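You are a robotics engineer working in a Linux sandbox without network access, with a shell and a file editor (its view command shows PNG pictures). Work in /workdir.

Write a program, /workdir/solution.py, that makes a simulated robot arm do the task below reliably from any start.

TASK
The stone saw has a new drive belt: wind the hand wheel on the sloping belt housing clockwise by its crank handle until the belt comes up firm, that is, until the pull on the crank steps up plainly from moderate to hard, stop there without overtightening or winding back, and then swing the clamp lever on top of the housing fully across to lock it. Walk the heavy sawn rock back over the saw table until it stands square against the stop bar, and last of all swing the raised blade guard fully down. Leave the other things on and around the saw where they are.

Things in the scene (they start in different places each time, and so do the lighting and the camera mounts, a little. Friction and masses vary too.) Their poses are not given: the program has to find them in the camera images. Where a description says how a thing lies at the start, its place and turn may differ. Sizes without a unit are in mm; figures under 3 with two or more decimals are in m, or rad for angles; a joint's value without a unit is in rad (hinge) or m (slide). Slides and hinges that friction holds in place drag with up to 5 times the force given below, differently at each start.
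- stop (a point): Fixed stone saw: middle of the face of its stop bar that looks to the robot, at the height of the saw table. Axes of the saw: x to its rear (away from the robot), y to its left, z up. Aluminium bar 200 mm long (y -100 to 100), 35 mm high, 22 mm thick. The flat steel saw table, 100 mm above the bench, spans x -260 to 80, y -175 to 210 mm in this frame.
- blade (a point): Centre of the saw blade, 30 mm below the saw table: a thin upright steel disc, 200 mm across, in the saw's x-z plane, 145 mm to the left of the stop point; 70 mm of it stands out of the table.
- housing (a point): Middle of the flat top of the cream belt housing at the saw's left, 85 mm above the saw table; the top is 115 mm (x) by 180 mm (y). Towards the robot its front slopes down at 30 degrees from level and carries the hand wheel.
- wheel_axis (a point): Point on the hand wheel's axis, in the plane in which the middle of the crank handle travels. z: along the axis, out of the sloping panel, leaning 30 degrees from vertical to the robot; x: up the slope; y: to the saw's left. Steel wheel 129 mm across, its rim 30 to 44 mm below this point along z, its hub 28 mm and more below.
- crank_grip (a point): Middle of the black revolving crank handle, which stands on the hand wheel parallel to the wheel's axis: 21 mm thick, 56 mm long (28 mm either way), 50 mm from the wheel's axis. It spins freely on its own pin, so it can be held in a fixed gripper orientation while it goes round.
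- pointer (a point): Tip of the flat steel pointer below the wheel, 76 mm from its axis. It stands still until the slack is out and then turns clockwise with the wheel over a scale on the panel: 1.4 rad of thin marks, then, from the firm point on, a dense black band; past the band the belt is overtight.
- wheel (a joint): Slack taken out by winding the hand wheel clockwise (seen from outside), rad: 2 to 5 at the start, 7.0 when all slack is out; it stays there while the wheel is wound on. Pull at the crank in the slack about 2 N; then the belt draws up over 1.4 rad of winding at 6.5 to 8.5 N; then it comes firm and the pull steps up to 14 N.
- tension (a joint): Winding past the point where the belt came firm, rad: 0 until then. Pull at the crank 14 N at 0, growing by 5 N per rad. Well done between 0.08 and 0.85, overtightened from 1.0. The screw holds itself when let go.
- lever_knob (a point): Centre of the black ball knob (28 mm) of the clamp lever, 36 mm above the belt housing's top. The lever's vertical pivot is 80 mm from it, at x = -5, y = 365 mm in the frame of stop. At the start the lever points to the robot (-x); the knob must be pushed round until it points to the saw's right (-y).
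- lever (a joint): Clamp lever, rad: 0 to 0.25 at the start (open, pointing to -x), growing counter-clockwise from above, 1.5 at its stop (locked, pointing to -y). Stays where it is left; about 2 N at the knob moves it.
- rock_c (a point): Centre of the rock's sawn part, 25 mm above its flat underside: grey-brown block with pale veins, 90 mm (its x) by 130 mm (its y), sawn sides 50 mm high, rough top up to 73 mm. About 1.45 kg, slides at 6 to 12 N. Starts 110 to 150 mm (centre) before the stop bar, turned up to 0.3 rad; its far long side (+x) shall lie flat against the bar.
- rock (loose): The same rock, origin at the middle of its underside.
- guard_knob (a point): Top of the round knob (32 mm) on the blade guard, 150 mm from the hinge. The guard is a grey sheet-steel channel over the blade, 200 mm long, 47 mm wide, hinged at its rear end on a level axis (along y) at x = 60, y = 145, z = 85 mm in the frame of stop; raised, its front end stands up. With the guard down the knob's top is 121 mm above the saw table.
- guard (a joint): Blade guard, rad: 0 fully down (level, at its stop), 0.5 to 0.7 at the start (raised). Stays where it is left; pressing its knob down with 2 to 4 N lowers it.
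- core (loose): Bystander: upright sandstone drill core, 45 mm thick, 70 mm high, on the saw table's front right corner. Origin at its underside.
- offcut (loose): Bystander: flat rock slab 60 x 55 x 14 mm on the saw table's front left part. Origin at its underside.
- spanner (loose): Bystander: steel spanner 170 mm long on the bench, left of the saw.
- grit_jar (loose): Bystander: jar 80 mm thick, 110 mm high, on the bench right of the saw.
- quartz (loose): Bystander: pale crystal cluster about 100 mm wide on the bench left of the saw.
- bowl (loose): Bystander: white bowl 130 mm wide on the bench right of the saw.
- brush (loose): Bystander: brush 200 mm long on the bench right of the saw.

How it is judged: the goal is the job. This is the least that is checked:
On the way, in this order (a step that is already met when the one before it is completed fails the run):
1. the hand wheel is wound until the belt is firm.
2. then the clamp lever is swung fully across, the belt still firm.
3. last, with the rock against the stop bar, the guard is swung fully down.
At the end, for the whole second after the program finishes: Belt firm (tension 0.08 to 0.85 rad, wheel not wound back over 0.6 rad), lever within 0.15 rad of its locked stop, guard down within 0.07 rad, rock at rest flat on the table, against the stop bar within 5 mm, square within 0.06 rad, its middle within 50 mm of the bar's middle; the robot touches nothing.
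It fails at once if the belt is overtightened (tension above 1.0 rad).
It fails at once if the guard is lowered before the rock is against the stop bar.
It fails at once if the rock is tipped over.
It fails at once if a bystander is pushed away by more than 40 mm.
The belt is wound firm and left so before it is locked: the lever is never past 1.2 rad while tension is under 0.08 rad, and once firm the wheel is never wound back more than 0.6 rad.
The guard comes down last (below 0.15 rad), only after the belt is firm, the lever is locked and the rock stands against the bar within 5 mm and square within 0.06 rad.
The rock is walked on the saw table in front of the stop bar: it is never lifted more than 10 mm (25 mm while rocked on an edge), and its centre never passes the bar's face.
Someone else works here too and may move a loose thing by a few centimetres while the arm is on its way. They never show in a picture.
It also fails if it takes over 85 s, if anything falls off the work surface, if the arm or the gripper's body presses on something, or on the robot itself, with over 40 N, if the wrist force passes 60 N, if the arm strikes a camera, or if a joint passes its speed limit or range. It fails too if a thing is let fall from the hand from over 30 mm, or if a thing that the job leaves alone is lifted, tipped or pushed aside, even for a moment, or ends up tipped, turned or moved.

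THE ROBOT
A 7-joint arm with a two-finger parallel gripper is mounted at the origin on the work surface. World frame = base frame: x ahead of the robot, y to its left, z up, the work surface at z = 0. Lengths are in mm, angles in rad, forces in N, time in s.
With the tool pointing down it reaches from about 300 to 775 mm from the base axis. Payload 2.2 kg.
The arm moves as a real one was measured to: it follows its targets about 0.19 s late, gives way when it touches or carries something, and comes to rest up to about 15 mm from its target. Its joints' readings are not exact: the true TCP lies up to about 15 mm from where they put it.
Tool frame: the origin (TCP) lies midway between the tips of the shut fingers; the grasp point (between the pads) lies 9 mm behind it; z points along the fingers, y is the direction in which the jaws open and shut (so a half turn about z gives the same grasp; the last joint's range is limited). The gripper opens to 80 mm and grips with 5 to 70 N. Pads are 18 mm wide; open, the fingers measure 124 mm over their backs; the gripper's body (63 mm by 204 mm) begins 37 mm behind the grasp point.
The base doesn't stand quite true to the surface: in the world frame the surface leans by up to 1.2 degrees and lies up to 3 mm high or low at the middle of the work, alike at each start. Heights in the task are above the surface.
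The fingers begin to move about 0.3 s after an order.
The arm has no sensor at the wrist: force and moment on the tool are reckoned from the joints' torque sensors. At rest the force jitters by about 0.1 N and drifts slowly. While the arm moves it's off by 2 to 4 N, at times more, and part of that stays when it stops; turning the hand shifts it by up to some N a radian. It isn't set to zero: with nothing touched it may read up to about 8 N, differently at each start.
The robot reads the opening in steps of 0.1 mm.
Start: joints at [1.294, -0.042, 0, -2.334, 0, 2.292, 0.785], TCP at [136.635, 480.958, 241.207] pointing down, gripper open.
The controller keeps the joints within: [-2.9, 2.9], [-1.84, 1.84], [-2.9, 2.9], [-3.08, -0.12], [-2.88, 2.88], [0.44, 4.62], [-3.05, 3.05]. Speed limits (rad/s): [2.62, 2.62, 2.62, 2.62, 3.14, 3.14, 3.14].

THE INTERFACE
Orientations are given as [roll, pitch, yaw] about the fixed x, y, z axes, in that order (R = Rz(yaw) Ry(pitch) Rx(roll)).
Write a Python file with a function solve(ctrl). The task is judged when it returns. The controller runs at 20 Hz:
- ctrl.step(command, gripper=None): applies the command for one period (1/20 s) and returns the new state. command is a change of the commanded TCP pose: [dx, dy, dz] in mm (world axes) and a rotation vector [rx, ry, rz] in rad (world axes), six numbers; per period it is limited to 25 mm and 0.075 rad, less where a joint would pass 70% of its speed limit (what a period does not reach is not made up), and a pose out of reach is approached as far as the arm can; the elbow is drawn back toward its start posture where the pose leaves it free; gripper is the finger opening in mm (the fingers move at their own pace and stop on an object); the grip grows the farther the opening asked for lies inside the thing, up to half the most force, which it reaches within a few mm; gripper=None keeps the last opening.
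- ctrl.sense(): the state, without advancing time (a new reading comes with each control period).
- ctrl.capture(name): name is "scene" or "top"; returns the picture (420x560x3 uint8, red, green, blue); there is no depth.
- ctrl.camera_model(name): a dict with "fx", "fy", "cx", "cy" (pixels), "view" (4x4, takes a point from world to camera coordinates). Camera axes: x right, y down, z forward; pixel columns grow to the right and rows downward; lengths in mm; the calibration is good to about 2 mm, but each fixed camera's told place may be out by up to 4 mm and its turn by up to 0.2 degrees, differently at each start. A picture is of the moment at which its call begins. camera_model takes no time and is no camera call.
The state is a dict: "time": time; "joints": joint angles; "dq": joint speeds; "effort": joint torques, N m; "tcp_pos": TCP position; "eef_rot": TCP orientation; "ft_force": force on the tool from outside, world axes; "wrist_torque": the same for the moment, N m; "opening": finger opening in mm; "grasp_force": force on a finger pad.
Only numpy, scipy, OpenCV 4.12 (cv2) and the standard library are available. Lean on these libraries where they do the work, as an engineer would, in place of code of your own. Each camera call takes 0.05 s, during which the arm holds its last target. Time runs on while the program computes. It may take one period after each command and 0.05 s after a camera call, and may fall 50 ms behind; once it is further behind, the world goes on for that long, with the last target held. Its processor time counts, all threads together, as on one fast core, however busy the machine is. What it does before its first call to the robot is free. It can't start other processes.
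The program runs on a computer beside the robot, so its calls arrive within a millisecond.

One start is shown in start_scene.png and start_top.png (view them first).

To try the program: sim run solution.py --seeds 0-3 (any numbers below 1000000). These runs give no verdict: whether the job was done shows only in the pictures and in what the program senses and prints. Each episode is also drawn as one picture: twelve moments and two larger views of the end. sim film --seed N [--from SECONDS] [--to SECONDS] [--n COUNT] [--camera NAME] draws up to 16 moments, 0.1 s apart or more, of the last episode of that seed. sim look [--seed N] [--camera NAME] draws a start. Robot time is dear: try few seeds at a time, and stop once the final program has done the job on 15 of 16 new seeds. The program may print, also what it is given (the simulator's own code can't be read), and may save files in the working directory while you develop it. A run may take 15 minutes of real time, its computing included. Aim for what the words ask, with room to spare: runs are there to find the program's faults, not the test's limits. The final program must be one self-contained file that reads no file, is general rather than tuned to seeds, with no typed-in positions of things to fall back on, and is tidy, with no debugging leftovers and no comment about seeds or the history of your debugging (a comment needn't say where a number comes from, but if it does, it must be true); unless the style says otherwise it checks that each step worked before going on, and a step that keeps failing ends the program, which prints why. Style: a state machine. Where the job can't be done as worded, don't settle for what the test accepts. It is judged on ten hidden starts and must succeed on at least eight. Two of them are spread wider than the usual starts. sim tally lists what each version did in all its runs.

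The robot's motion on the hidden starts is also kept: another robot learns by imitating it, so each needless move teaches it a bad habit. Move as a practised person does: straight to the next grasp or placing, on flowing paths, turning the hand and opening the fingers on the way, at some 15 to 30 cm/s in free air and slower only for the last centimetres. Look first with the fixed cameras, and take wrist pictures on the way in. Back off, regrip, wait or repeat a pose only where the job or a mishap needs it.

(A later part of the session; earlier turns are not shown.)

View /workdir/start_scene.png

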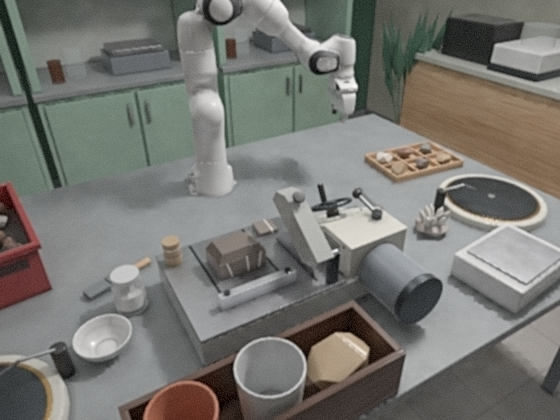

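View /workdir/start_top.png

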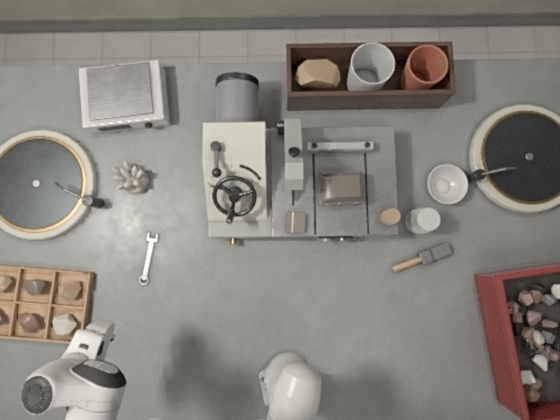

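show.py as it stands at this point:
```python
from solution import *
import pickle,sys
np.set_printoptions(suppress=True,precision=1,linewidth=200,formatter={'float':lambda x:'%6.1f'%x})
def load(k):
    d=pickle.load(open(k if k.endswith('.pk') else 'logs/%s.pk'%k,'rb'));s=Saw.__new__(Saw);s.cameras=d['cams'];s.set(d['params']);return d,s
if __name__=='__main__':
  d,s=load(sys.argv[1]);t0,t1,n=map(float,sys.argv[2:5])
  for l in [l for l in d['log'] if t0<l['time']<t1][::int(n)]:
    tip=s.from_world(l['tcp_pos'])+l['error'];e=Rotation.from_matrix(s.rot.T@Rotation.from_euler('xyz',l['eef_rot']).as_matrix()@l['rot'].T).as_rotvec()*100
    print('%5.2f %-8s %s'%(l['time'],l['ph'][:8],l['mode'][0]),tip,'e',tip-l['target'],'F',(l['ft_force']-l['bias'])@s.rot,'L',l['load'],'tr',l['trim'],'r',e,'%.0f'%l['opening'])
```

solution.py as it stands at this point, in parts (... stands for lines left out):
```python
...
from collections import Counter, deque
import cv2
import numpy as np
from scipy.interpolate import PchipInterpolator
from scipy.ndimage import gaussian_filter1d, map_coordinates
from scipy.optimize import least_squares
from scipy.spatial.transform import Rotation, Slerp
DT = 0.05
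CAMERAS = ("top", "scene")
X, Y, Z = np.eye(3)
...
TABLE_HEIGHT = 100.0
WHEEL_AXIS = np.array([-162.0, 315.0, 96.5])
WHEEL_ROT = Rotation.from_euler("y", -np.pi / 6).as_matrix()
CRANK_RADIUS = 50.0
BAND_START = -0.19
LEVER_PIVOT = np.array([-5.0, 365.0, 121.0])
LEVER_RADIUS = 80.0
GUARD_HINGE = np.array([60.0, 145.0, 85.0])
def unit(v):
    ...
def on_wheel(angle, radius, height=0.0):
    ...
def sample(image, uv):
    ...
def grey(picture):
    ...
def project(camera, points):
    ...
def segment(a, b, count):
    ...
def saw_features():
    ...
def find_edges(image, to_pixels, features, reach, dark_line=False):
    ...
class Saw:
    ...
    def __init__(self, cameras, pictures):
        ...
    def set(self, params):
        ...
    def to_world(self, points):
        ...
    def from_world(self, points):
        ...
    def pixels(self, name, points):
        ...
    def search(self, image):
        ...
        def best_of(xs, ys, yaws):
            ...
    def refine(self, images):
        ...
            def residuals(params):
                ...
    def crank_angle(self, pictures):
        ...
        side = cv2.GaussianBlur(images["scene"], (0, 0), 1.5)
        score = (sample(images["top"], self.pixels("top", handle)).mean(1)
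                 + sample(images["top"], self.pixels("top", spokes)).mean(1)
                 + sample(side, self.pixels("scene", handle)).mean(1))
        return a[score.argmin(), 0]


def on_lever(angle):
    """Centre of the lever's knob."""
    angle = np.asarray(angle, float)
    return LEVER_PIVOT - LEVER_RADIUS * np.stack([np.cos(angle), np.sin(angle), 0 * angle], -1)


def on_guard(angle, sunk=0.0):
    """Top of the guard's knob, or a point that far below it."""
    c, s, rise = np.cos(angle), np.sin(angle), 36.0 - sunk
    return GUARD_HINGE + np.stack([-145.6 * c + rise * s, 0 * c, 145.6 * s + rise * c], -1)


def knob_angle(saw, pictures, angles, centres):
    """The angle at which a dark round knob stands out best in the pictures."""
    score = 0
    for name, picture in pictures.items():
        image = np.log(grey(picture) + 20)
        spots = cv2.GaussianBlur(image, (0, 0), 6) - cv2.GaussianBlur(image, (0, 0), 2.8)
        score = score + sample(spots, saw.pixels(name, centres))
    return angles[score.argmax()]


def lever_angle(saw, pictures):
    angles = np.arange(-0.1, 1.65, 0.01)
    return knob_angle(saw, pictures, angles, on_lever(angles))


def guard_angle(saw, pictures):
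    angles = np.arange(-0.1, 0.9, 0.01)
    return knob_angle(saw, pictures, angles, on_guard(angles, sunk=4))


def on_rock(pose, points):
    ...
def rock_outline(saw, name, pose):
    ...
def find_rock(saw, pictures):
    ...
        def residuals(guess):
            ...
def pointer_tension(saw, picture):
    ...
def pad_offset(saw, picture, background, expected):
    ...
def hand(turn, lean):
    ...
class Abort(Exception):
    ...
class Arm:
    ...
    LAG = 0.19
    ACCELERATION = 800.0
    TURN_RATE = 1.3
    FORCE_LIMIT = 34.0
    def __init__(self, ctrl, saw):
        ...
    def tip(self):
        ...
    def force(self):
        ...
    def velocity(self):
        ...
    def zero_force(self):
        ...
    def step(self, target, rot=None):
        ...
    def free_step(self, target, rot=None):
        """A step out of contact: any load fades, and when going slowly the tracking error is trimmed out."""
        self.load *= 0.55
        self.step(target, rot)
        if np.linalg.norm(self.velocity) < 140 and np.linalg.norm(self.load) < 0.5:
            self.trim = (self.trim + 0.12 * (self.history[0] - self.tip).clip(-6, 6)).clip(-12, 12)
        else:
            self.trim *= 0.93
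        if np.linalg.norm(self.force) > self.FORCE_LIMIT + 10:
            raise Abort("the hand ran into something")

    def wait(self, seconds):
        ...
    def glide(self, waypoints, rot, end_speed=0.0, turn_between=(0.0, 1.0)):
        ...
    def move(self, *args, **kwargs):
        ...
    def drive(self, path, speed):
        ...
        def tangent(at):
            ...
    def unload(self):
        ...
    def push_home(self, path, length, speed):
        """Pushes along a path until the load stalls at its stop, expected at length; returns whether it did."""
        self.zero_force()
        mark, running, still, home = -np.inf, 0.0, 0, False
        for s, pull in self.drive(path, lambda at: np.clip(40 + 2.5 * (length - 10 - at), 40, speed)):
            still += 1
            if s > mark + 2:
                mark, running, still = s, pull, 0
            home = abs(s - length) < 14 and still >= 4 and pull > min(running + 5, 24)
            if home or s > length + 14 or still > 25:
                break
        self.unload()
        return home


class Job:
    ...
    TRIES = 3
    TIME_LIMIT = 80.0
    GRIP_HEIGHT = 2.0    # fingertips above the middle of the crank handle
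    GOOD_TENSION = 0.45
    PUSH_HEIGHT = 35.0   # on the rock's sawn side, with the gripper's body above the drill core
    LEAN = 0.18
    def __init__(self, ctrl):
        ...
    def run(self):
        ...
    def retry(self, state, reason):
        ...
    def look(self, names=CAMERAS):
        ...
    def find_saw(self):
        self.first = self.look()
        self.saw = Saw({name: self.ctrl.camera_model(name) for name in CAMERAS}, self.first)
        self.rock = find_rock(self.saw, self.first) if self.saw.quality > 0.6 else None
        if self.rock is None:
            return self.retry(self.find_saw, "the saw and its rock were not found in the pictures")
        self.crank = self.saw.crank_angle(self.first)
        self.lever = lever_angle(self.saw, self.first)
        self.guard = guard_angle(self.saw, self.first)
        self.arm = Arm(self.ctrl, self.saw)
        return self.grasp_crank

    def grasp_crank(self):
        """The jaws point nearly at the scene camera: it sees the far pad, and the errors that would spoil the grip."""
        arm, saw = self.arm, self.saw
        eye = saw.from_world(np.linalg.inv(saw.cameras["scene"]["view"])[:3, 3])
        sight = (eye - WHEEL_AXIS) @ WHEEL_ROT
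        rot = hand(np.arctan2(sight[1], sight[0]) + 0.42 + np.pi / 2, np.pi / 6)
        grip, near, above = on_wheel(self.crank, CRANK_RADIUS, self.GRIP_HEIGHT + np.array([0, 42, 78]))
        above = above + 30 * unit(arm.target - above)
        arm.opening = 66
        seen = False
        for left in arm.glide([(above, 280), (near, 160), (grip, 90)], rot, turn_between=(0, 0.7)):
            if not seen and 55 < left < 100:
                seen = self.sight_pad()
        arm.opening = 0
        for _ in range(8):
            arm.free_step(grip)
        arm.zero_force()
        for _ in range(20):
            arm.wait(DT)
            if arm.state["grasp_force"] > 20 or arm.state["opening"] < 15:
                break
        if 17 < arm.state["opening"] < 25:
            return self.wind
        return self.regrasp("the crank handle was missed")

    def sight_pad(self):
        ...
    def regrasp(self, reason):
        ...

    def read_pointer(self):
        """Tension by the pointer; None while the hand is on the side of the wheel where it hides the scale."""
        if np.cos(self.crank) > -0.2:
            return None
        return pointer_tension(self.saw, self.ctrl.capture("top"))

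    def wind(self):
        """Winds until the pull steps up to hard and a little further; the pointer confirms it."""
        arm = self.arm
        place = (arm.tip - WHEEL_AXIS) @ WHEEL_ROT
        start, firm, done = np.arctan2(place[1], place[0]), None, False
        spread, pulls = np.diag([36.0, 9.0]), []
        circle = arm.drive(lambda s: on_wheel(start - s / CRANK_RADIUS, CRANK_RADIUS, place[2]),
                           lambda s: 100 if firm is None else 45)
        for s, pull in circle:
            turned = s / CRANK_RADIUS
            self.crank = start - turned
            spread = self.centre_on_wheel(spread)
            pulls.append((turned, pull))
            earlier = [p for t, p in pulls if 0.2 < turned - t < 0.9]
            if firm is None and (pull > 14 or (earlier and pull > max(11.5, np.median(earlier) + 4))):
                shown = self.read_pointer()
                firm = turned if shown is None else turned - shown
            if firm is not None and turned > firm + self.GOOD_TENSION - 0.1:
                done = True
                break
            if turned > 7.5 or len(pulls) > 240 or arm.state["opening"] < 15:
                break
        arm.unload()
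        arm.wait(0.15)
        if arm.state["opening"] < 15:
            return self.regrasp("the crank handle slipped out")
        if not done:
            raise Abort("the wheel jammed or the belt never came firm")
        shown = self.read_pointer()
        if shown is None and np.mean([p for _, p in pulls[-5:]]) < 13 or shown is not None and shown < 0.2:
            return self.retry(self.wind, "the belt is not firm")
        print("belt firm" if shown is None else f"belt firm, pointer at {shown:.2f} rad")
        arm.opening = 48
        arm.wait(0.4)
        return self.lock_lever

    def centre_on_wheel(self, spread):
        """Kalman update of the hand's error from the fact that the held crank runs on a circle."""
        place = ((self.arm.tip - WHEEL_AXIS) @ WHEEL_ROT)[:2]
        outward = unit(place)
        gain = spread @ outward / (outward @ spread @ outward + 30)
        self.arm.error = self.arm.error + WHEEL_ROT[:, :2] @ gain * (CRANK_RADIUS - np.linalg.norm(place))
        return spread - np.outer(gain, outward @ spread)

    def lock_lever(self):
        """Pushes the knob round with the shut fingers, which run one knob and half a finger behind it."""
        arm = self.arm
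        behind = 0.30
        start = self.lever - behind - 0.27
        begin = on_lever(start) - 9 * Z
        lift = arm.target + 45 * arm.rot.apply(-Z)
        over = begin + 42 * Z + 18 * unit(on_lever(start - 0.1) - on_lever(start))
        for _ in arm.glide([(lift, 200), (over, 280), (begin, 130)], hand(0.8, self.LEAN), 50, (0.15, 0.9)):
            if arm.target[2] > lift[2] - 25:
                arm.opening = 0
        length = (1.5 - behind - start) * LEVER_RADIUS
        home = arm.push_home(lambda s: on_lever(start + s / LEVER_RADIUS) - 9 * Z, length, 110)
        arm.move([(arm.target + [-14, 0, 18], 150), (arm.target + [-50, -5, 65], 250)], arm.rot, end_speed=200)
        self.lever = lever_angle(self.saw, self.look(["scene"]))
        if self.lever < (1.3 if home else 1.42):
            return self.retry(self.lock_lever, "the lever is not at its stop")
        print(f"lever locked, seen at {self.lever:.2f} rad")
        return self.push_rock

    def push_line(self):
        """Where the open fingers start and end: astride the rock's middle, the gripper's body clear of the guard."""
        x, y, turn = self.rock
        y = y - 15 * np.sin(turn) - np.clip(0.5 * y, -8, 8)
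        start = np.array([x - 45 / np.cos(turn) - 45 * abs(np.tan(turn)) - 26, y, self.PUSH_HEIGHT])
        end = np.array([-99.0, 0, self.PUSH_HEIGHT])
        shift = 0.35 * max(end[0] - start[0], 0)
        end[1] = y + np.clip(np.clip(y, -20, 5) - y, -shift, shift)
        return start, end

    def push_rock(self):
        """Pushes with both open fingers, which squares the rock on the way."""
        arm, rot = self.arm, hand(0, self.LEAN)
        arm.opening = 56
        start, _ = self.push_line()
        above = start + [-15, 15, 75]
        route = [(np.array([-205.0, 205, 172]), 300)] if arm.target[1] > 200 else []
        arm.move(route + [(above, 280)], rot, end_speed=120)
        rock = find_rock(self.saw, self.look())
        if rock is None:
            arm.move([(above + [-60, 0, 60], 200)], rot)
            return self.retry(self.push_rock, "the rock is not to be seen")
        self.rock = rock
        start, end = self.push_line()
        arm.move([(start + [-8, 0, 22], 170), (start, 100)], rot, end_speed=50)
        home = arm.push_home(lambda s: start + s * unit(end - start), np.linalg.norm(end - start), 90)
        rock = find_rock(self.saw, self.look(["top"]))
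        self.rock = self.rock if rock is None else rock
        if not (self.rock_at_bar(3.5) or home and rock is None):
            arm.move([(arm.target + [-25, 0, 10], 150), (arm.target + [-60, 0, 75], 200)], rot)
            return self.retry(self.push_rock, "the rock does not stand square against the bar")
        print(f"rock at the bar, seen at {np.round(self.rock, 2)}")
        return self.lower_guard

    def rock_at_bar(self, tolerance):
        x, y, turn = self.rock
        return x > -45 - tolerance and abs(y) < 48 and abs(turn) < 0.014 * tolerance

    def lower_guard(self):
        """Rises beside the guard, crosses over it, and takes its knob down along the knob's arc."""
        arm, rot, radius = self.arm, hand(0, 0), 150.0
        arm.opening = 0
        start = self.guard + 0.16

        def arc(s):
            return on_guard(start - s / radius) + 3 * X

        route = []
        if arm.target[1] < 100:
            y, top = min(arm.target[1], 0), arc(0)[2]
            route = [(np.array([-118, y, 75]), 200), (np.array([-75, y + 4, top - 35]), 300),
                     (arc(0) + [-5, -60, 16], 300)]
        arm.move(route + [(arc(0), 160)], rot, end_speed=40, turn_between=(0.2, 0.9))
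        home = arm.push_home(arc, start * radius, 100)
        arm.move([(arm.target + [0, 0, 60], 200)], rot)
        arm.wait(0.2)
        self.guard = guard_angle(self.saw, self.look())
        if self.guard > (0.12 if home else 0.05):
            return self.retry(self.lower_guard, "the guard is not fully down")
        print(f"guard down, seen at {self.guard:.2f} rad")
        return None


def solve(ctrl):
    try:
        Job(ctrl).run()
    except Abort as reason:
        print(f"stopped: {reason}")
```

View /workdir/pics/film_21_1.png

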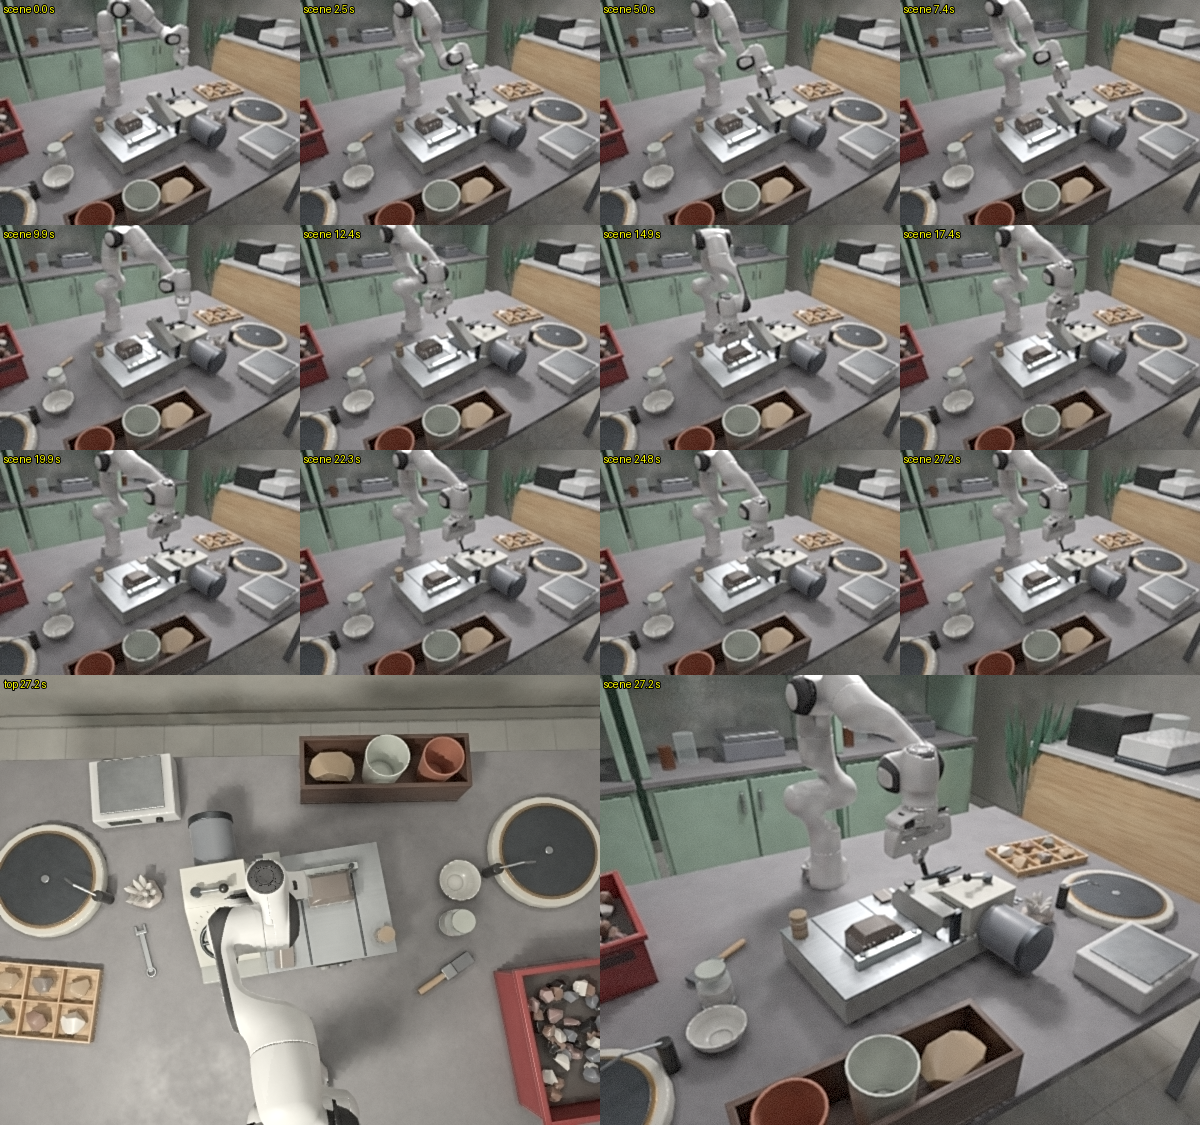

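```bash
cd /workdir; python3 - <<'E'
s=open('solution.py').read()
def rep(a,b):
    global s
    assert s.count(a)==1,a
    s=s.replace(a,b)
def between(a,b,new):
    global s
    i=s.index(a);j=s.index(b,i);s=s[:i]+new+s[j:]
rep("0.12 * (self.history[0]","0.07 * (self.history[0]")
rep("np.clip(40 + 2.5 * (length - 10 - at), 40, speed)","np.clip(40 + 2.5 * (length - 18 - at), 40, speed)")
rep('''def on_lever(angle):
    """Centre of the lever's knob."""
    angle = np.asarray(angle, float)
    return LEVER_PIVOT - LEVER_RADIUS *''','''def on_lever(angle, radius=LEVER_RADIUS):
    """Centre of the lever's knob, or the point of the lever at another radius."""
    angle = np.asarray(angle, float)
    return LEVER_PIVOT - radius *''')
rep("np.arange(-0.1, 1.65, 0.01)","np.arange(-0.05, 0.5, 0.01)")
rep("np.arange(-0.1, 0.9, 0.01)","np.arange(0.35, 0.9, 0.01)")
rep('''        self.lever = lever_angle(self.saw, self.first)
        self.guard = guard_angle(self.saw, self.first)
''','''        self.lever = lever_angle(self.saw, self.first["top"])
        self.guard = guard_angle(self.saw, self.first["top"])
''')
between("def knob_angle","def lever_angle",'''def knob_angle(saw, picture, angles, centres):
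    """The angle at which a dark round knob stands out best in the top picture."""
    image = np.log(grey(picture) + 20)
    spots = cv2.GaussianBlur(image, (0, 0), 6) - cv2.GaussianBlur(image, (0, 0), 2.8)
    return angles[sample(spots, saw.pixels("top", centres)).argmax()]


''')
s=s.replace("def lever_angle(saw, pictures)","def lever_angle(saw, picture)").replace("def guard_angle(saw, pictures)","def guard_angle(saw, picture)").replace("knob_angle(saw, pictures,","knob_angle(saw, picture,")
between("        for _ in range(8):\n            arm.free_step(grip)","        if 17 <",'''        for _ in range(12):
            arm.free_step(grip)
        arm.zero_force()
        for _ in range(15):
            arm.wait(DT)
            if arm.state["grasp_force"] > 20 or arm.state["opening"] < 15:
                break
''')
between("    def wind(self)","    def centre_on_wheel",'''    def wind(self):
        """Winds until the pull steps up to hard, and on to the middle of the band; the pointer confirms it."""
        arm = self.arm
        place = (arm.tip - WHEEL_AXIS) @ WHEEL_ROT
        start = np.arctan2(place[1], place[0])
        firm, felt, done, looked = None, False, False, -np.inf
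        spread, pulls = np.diag([36.0, 9.0]), []
        circle = arm.drive(lambda s: on_wheel(start - s / CRANK_RADIUS, CRANK_RADIUS, place[2]),
                           lambda s: 100 if firm is None else 45)
        for s, pull in circle:
            turned = s / CRANK_RADIUS
            self.crank = start - turned
            spread = self.centre_on_wheel(spread)
            pulls.append((turned, pull))
            earlier = [p for t, p in pulls if max(0.1, turned - 0.9) < t < turned - 0.2]
            stepped = len(earlier) > 2 and pull > np.median(earlier) + 4
            if firm is None and (stepped or pull > 13) and turned > looked + 0.25:
                looked, shown = turned, self.read_pointer()
                firm = None if shown is None else turned - shown
            if stepped and pull > 13.5:
                felt, firm = True, turned if firm is None else firm
            done = firm is not None and turned > firm + self.GOOD_TENSION - 0.1
            if done or turned > 7.5 or len(pulls) > 240 or arm.state["opening"] < 15:
                break
        arm.unload()
        arm.wait(0.15)
        if arm.state["opening"] < 15:
            return self.regrasp("the crank handle slipped out")
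        if not done:
            raise Abort("the wheel jammed or the belt never came firm")
        shown = self.read_pointer()
        if not (felt if shown is None else shown > 0.2):
            return self.retry(self.wind, "the belt is not firm")
        print("belt firm by feel" if shown is None else f"belt firm, pointer at {shown:.2f} rad")
        arm.opening = 48
        arm.wait(0.35)
        return self.lock_lever

''')
between("    def lock_lever","    def push_line",'''    def lock_lever(self):
        """Pushes the knob round with the shut fingers, nested where knob and rod meet so they cannot slip off."""
        arm, radius, behind = self.arm, 69.0, 0.25
        start = self.lever - behind - 0.42

        def arc(s):
            return on_lever(start + s / radius, radius) - 9 * Z

        lift = arm.target + 45 * arm.rot.apply(-Z)
        route = [(lift, 220), (arc(-10) + [-12, 0, 42], 280), (arc(0), 150)]
        for _ in arm.glide(route, hand(0.8, self.LEAN), end_speed=50, turn_between=(0.15, 0.9)):
            if arm.target[2] > lift[2] - 25:
                arm.opening = 0
        home = arm.push_home(arc, (1.5 - behind - start) * radius, 110)
        arm.move([(arm.target + [-14, 0, 18], 150), (arm.target + [-50, -10, 55], 250)], arm.rot, end_speed=200)
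        if not home:
            return self.retry(self.lock_lever, "the lever did not come to its stop")
        print("lever locked")
        return self.push_rock

''')
between("    def push_rock","def solve",'''    def push_rock(self):
        """Looks at the rock again on the way down, then pushes it with both open fingers, which squares it."""
        arm, rot = self.arm, hand(0, self.LEAN)
        arm.opening = 56
        above = self.push_line()[0] + [-15, 20, 72]
        route = []
        if arm.target[1] > 200:
            route = [(np.array([-205.0, 205, 170]), 300)]
        elif arm.target[2] > 180:
            route = [(arm.target * [1, 0, 1] - 30 * X, 280)]
        arm.move(route + [(above, 280)], rot, end_speed=150)
        rock = find_rock(self.saw, self.look())
        if rock is None:
            return self.leave_rock("the rock is not to be seen")
        self.rock = rock
        start, end = self.push_line()
        arm.zero_force()
        for _ in arm.glide([(start + [-8, 0, 22], 170), (start, 110)], rot, end_speed=50):
            if arm.force[2] > 12:
                arm.unload()
                return self.leave_rock("the fingers came down on something")
        home = arm.push_home(lambda s: start + s * unit(end - start), np.linalg.norm(end - start), 100)
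        seen = self.see_rock_at_bar(4.0)
        if not (home if seen is None else seen):
            return self.leave_rock("the rock does not stand square against the bar")
        print("rock against the bar")
        return self.lower_guard

    def see_rock_at_bar(self, tolerance):
        """Whether the top camera shows the rock square against the bar; None if it cannot tell."""
        rock = find_rock(self.saw, self.look(["top"]))
        if rock is None:
            return None
        self.rock = x, y, turn = rock
        return x > -45 - tolerance and abs(y) < 48 and abs(turn) < 0.014 * tolerance

    def leave_rock(self, reason):
        arm = self.arm
        arm.move([(arm.target + [-12, 0, 15], 150), (arm.target + [-40, 0, 65], 200)], arm.rot)
        return self.retry(self.push_rock, reason)

    def lower_guard(self):
        """Rises beside the guard, crosses over it, and takes its knob down along the knob's arc."""
        arm, radius = self.arm, 150.0
        start = self.guard + 0.17

        def arc(s):
            return on_guard(start - s / radius) + 2 * X

        arm.opening = 0
        route = []
        if arm.target[1] < 100:
            y = min(arm.target[1], 0)
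            route = [(arm.target + [-16, 0, 40], 200), (np.array([-75, y + 4, arc(0)[2] - 35]), 300),
                     (arc(0) + [-5, -60, 16], 300)]
        arm.move(route + [(arc(0), 180)], hand(0, 0), end_speed=40, turn_between=(0.2, 0.9))
        if self.see_rock_at_bar(7.0) is False:
            return self.retry(self.push_rock, "the rock has been moved off the bar")
        home = arm.push_home(arc, start * radius, 100)
        arm.move([(arm.target + 55 * Z, 200)], arm.rot)
        if not home:
            return self.retry(self.lower_guard, "the guard did not come to its stop")
        arm.wait(0.2)
        print("guard down")
        return None


''')
rep("        return x > -45 - tolerance and abs(y) < 48 and abs(turn) < 0.014 * tolerance","        return bool(x > -45 - tolerance and abs(y) < 48 and abs(turn) < 0.014 * tolerance)")
open('solution.py','w').write(s)
t=open('tail.py').read()
t=t.replace("    finally:\n","    finally:\n        p.capture('top');p.capture('scene')\n")
open('tail.py','w').write(t)
E
cat > rep.py <<'E'
from show import *
import glob,os,solution
np.set_printoptions(precision=2,formatter={'float':lambda x:'%.2f'%x if abs(x)<1 else '%.1f'%x})
fs=sorted(glob.glob('logs/*.pk'),key=os.path.getmtime)[-int(sys.argv[1]):];T=[]
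for f in fs:
    d,s=load(f);L=d['log'];P=d['pics'];tip=lambda l:s.from_world(l['tcp_pos'])+l['error'];Fo=lambda l:(l['ft_force']-l['bias'])@s.rot
    print(f,'yaw %.2f'%s.params[5],'T %.1f'%L[-1]['time'],'crank %.2f'%s.crank_angle({n:p for n,_,p in P[:2]}),'minq',np.min([np.minimum(l['joints']-[-2.9,-1.84,-2.9,-3.08,-2.88,.44,-3.05],[2.9,1.84,2.9,-.12,2.88,4.62,3.05]-l['joints']) for l in L],0).min().round(2))
    g=[l for l in L if l['ph']=='grasp_crank'];print('  pad err',g[-1]['error']@WHEEL_ROT,'final',L[-1]['error']@WHEEL_ROT,'grip e',(tip(g[-4])-g[-4]['target'])@WHEEL_ROT,'pad pics',sum(st['time']<g[-1]['time'] for n,st,p in P)-2,'free Fmax %.1f'%max(np.linalg.norm(Fo(l)) for l in L if l['mode']=='free' and np.linalg.norm(l['load'])<.01 and l['ph']!='wind'))
    for ph in('wind','lock_lever','push_rock','lower_guard'):
        g=[l for l in L if l['ph']==ph and l['mode']=='drive']
        if g:F=np.array([np.linalg.norm(Fo(l)) for l in g]);print('  ',ph,'t %.1f n %d'%(g[0]['time'],len(g)),'Fmed %.1f max %.1f'%(np.median(F),F.max()),'from',tip(g[0]),'end',tip(g[-1]),end='\n')
    w=[l['time'] for l in L if l['ph']=='wind'];print('   pointer',[(t:=pointer_tension(s,p)) and round(float(t),2) for n,st,p in P if w[0]<=st['time']<=w[-1]])
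    print('   rock',find_rock(s,{n:p for n,_,p in P[:2]}),*[find_rock(s,{n:p}) for n,st,p in P if n=='top' and st['time']>w[-1]])
    a=np.arange(0,1.7,.01);print('   lever seen %.2f'%knob_angle(s,P[-2][2],a,on_lever(a)))
    r=[]
    for n,st,p in P[-2:]:
        x,y=(s.pixels(n,np.array([-60,150,60.]))-[115,70]).astype(int);r.append(cv2.resize(p[y:y+140,x:x+230,::-1],None,fx=2,fy=2,interpolation=cv2.INTER_CUBIC))
    T.append(np.hstack(r));cv2.putText(T[-1],f[5:-3],(5,20),0,.6,(0,0,255),2)
if len(T)%2:T.append(T[0]*0)
cv2.imwrite('a.png',np.vstack([np.hstack(T[i:i+2]) for i in range(0,len(T),2)]))
E
cat solution.py tail.py > dev.py; sim run dev.py --seeds 2-7 | grep -v drawn; python3 rep.py 6
```

View /workdir/a.png

```text
seed 2: ran (24.65 s, 0.15 s of it while the program computed)
  peaks (forces smoothed over 0.04 s; joint_speed as a share of its limit): {'wrist_N': 24.2, 'joint_speed': 0.44}
  printed:
    belt firm, pointer at 0.46 rad
    the lever did not come to its stop; trying again
    lever locked
    rock against the bar
    guard down
    log 601_110 yaw -0.16 q 0.88 err [-4.  -7.7 -2.8]
seed 3: ran (21.82 s, 0.17 s of it while the program computed)
  peaks (forces smoothed over 0.04 s; joint_speed as a share of its limit): {'wrist_N': 26.1, 'joint_speed': 0.64}
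  printed:
    belt firm, pointer at 0.52 rad
    lever locked
    rock against the bar
    guard down
    log 687_177 yaw 0.15 q 0.89 err [-9.7 -6.9 -2.9]
seed 4: ran (21.07 s, 0.12 s of it while the program computed)
  peaks (forces smoothed over 0.04 s; joint_speed as a share of its limit): {'wrist_N': 26.64, 'joint_speed': 0.51}
  printed:
    belt firm, pointer at 0.42 rad
    lever locked
    rock against the bar
    guard down
    log 667_142 yaw 0.11 q 0.89 err [-8.6 -9.2 -7.6]
seed 5: ran (20.43 s, 0.13 s of it while the program computed)
  peaks (forces smoothed over 0.04 s; joint_speed as a share of its limit): {'wrist_N': 18.81, 'joint_speed': 0.55}
  printed:
    belt firm, pointer at 0.44 rad
    lever locked
    rock against the bar
    guard down
    log 646_28 yaw -0.09 q 0.87 err [-7.6 -8.9 -8.5]
seed 6: ran (20.13 s, 0.28 s of it while the program computed)
  peaks (forces smoothed over 0.04 s; joint_speed as a share of its limit): {'wrist_N': 18.08, 'joint_speed': 0.49}
  printed:
    belt firm, pointer at 0.46 rad
    lever locked
    rock against the bar
    guard down
    log 623_80 yaw -0.05 q 0.94 err [ -6.6 -10.6  -6.3]
seed 7: ran (22.55 s, 0.2 s of it while the program computed)
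  peaks (forces smoothed over 0.04 s; joint_speed as a share of its limit): {'wrist_N': 24.57, 'joint_speed': 0.44}
  printed:
    belt firm, pointer at 0.45 rad
    lever locked
    the rock does not stand square against the bar; trying again
    the rock does not stand square against the bar; trying again
    stopped: the rock does not stand square against the bar
    log 638_176 yaw -0.11 q 0.86 err [-9.1 -7.2 -4.5]
6 run
logs/646_28.pk yaw -0.09 T 19.0 crank 1.72 minq 0.3
  pad err [-4.9 -7.9 -3.5] final [-10.8 -8.9 -3.5] grip e [1.1 1.3 -0.83] pad pics 1 free Fmax 4.9
   wind t 3.4 n 57 Fmed 7.9 max 17.8 from [-167.2 365.2 94.8] end [-198.9 288.0 76.3]
   lock_lever t 8.6 n 38 Fmed 7.6 max 17.8 from [-64.0 399.9 125.2] end [-24.4 307.6 116.9]
   push_rock t 13.1 n 38 Fmed 4.1 max 18.7 from [-242.1 4.4 51.0] end [-97.7 0.89 37.8]
   lower_guard t 16.7 n 33 Fmed 4.5 max 13.8 from [-24.6 138.8 210.6] end [-74.7 144.8 122.1]
   pointer [0.07, 0.44]
   rock [-148.2 -1.8 -0.28] [-148.3 -2.0 -0.28] [-47.5 12.8 -0.00] [-45.7 12.3 -0.00] [-45.4 12.2 -0.01]
   lever seen 1.57
logs/687_177.pk yaw 0.15 T 20.4 crank 3.23 minq 0.1
  pad err [-6.5 -9.5 2.3] final [-9.9 -6.9 2.3] grip e [0.53 -0.46 -5.8] pad pics 1 free Fmax 9.2
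   wind t 3.9 n 74 Fmed 6.9 max 18.2 from [-201.8 310.4 69.3] end [-196.1 288.2 73.0]
   lock_lever t 9.9 n 38 Fmed 11.9 max 24.2 from [-75.7 401.1 124.7] end [-25.2 305.2 109.2]
   push_rock t 14.4 n 39 Fmed 2.9 max 19.0 from [-243.0 6.4 47.7] end [-100.8 0.25 36.7]
   lower_guard t 18.0 n 34 Fmed 5.2 max 12.8 from [-23.1 148.1 213.3] end [-77.9 152.7 122.4]
   pointer [0.07, 0.52]
   rock [-145.1 -3.4 0.21] [-145.0 -1.3 0.22] [-46.7 -9.5 -0.00] [-45.0 -14.6 -0.01] [-44.8 -18.3 -0.03]
   lever seen 1.50
logs/667_142.pk yaw 0.11 T 19.7 crank 2.64 minq 0.22
  pad err [-4.5 -6.9 -2.3] final [-11.2 -9.2 -2.3] grip e [1.1 0.72 -4.7] pad pics 1 free Fmax 8.0
   wind t 3.6 n 65 Fmed 7.1 max 19.4 from [-195.3 339.4 74.3] end [-197.5 288.4 73.5]
   lock_lever t 9.2 n 38 Fmed 13.8 max 26.5 from [-68.6 398.4 125.5] end [-23.1 312.3 115.7]
   push_rock t 13.6 n 35 Fmed 3.2 max 11.7 from [-231.7 6.5 50.2] end [-97.9 2.7 37.6]
   lower_guard t 17.1 n 38 Fmed 6.2 max 18.3 from [-25.0 140.5 209.9] end [-73.9 144.6 122.1]
   pointer [0.09, 0.42]
   rock [-143.2 1.2 -0.21] [-143.2 0.76 -0.20] [-45.9 8.7 -0.01] [-45.7 10.2 0.01] [-45.7 10.5 0.01]
   lever seen 1.52
logs/601_110.pk yaw -0.16 T 23.2 crank 2.40 minq 0.25
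  pad err [-3.3 -7.4 -0.42] final [-4.8 -7.7 -0.42] grip e [1.6 0.84 -2.1] pad pics 1 free Fmax 2.9
   wind t 3.5 n 64 Fmed 7.6 max 18.1 from [-192.8 349.9 78.7] end [-198.8 288.0 75.6]
   lock_lever t 9.0 n 79 Fmed 2.1 max 25.2 from [-69.4 394.6 126.0] end [-27.2 295.6 114.2]
   push_rock t 17.3 n 34 Fmed 3.9 max 13.1 from [-217.5 7.7 50.9] end [-96.8 3.3 37.3]
   lower_guard t 20.7 n 37 Fmed 5.1 max 15.0 from [-19.3 139.3 213.8] end [-75.0 144.8 121.8]
   pointer [0.04, 0.46]
   rock [-125.2 4.7 -0.27] [-125.2 5.3 -0.27] [-43.5 22.1 -0.04] [-45.3 9.4 0.01] [-44.7 20.2 0.00]
   lever seen 1.52
logs/623_80.pk yaw -0.05 T 18.7 crank 1.91 minq 0.39
  pad err [-5.9 -9.6 -2.1] final [-8.9 -10.6 -2.1] grip e [1.6 0.89 -2.1] pad pics 1 free Fmax 4.1
   wind t 3.5 n 58 Fmed 10.0 max 16.9 from [-174.8 363.1 89.0] end [-198.6 288.4 75.4]
   lock_lever t 8.8 n 37 Fmed 8.4 max 18.3 from [-61.8 407.8 125.2] end [-22.7 309.7 116.0]
   push_rock t 13.2 n 29 Fmed 4.3 max 14.7 from [-194.7 4.2 49.9] end [-97.2 1.7 37.2]
   lower_guard t 16.4 n 33 Fmed 4.0 max 11.7 from [-31.7 139.7 205.8] end [-76.0 144.5 121.1]
   pointer [0.09, 0.46]
   rock [-112.5 4.5 -0.13] [-110.7 3.2 -0.10] [-43.7 6.5 -0.01] [-46.0 6.6 0.01] [-45.7 6.4 -0.00]
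   lever seen 1.52
logs/638_176.pk yaw -0.11 T 21.1 crank 2.65 minq 0.37
  pad err [-3.6 -7.5 0.64] final [-10.1 -7.2 0.64] grip e [1.1 1.6 -3.1] pad pics 1 free Fmax 19.7
   wind t 3.8 n 66 Fmed 7.0 max 18.4 from [-194.5 338.8 76.6] end [-197.7 287.4 75.2]
   lock_lever t 9.4 n 39 Fmed 9.8 max 22.1 from [-71.6 394.8 125.5] end [-24.4 306.3 111.8]
   push_rock t 13.9 n 68 Fmed 2.8 max 17.4 from [-227.4 2.8 49.6] end [-99.0 -2.1 36.7]
   pointer [0.05, 0.45]
   rock [-138.2 8.9 0.20] [-138.2 10.4 0.19] [-50.1 -5.4 -0.00] [-48.2 -5.9 -0.01] [-49.4 -5.6 -0.01] [-48.8 -6.0 -0.02] [-50.1 -5.7 -0.00] [-48.2 -5.7 -0.03]
   lever seen 1.48
```

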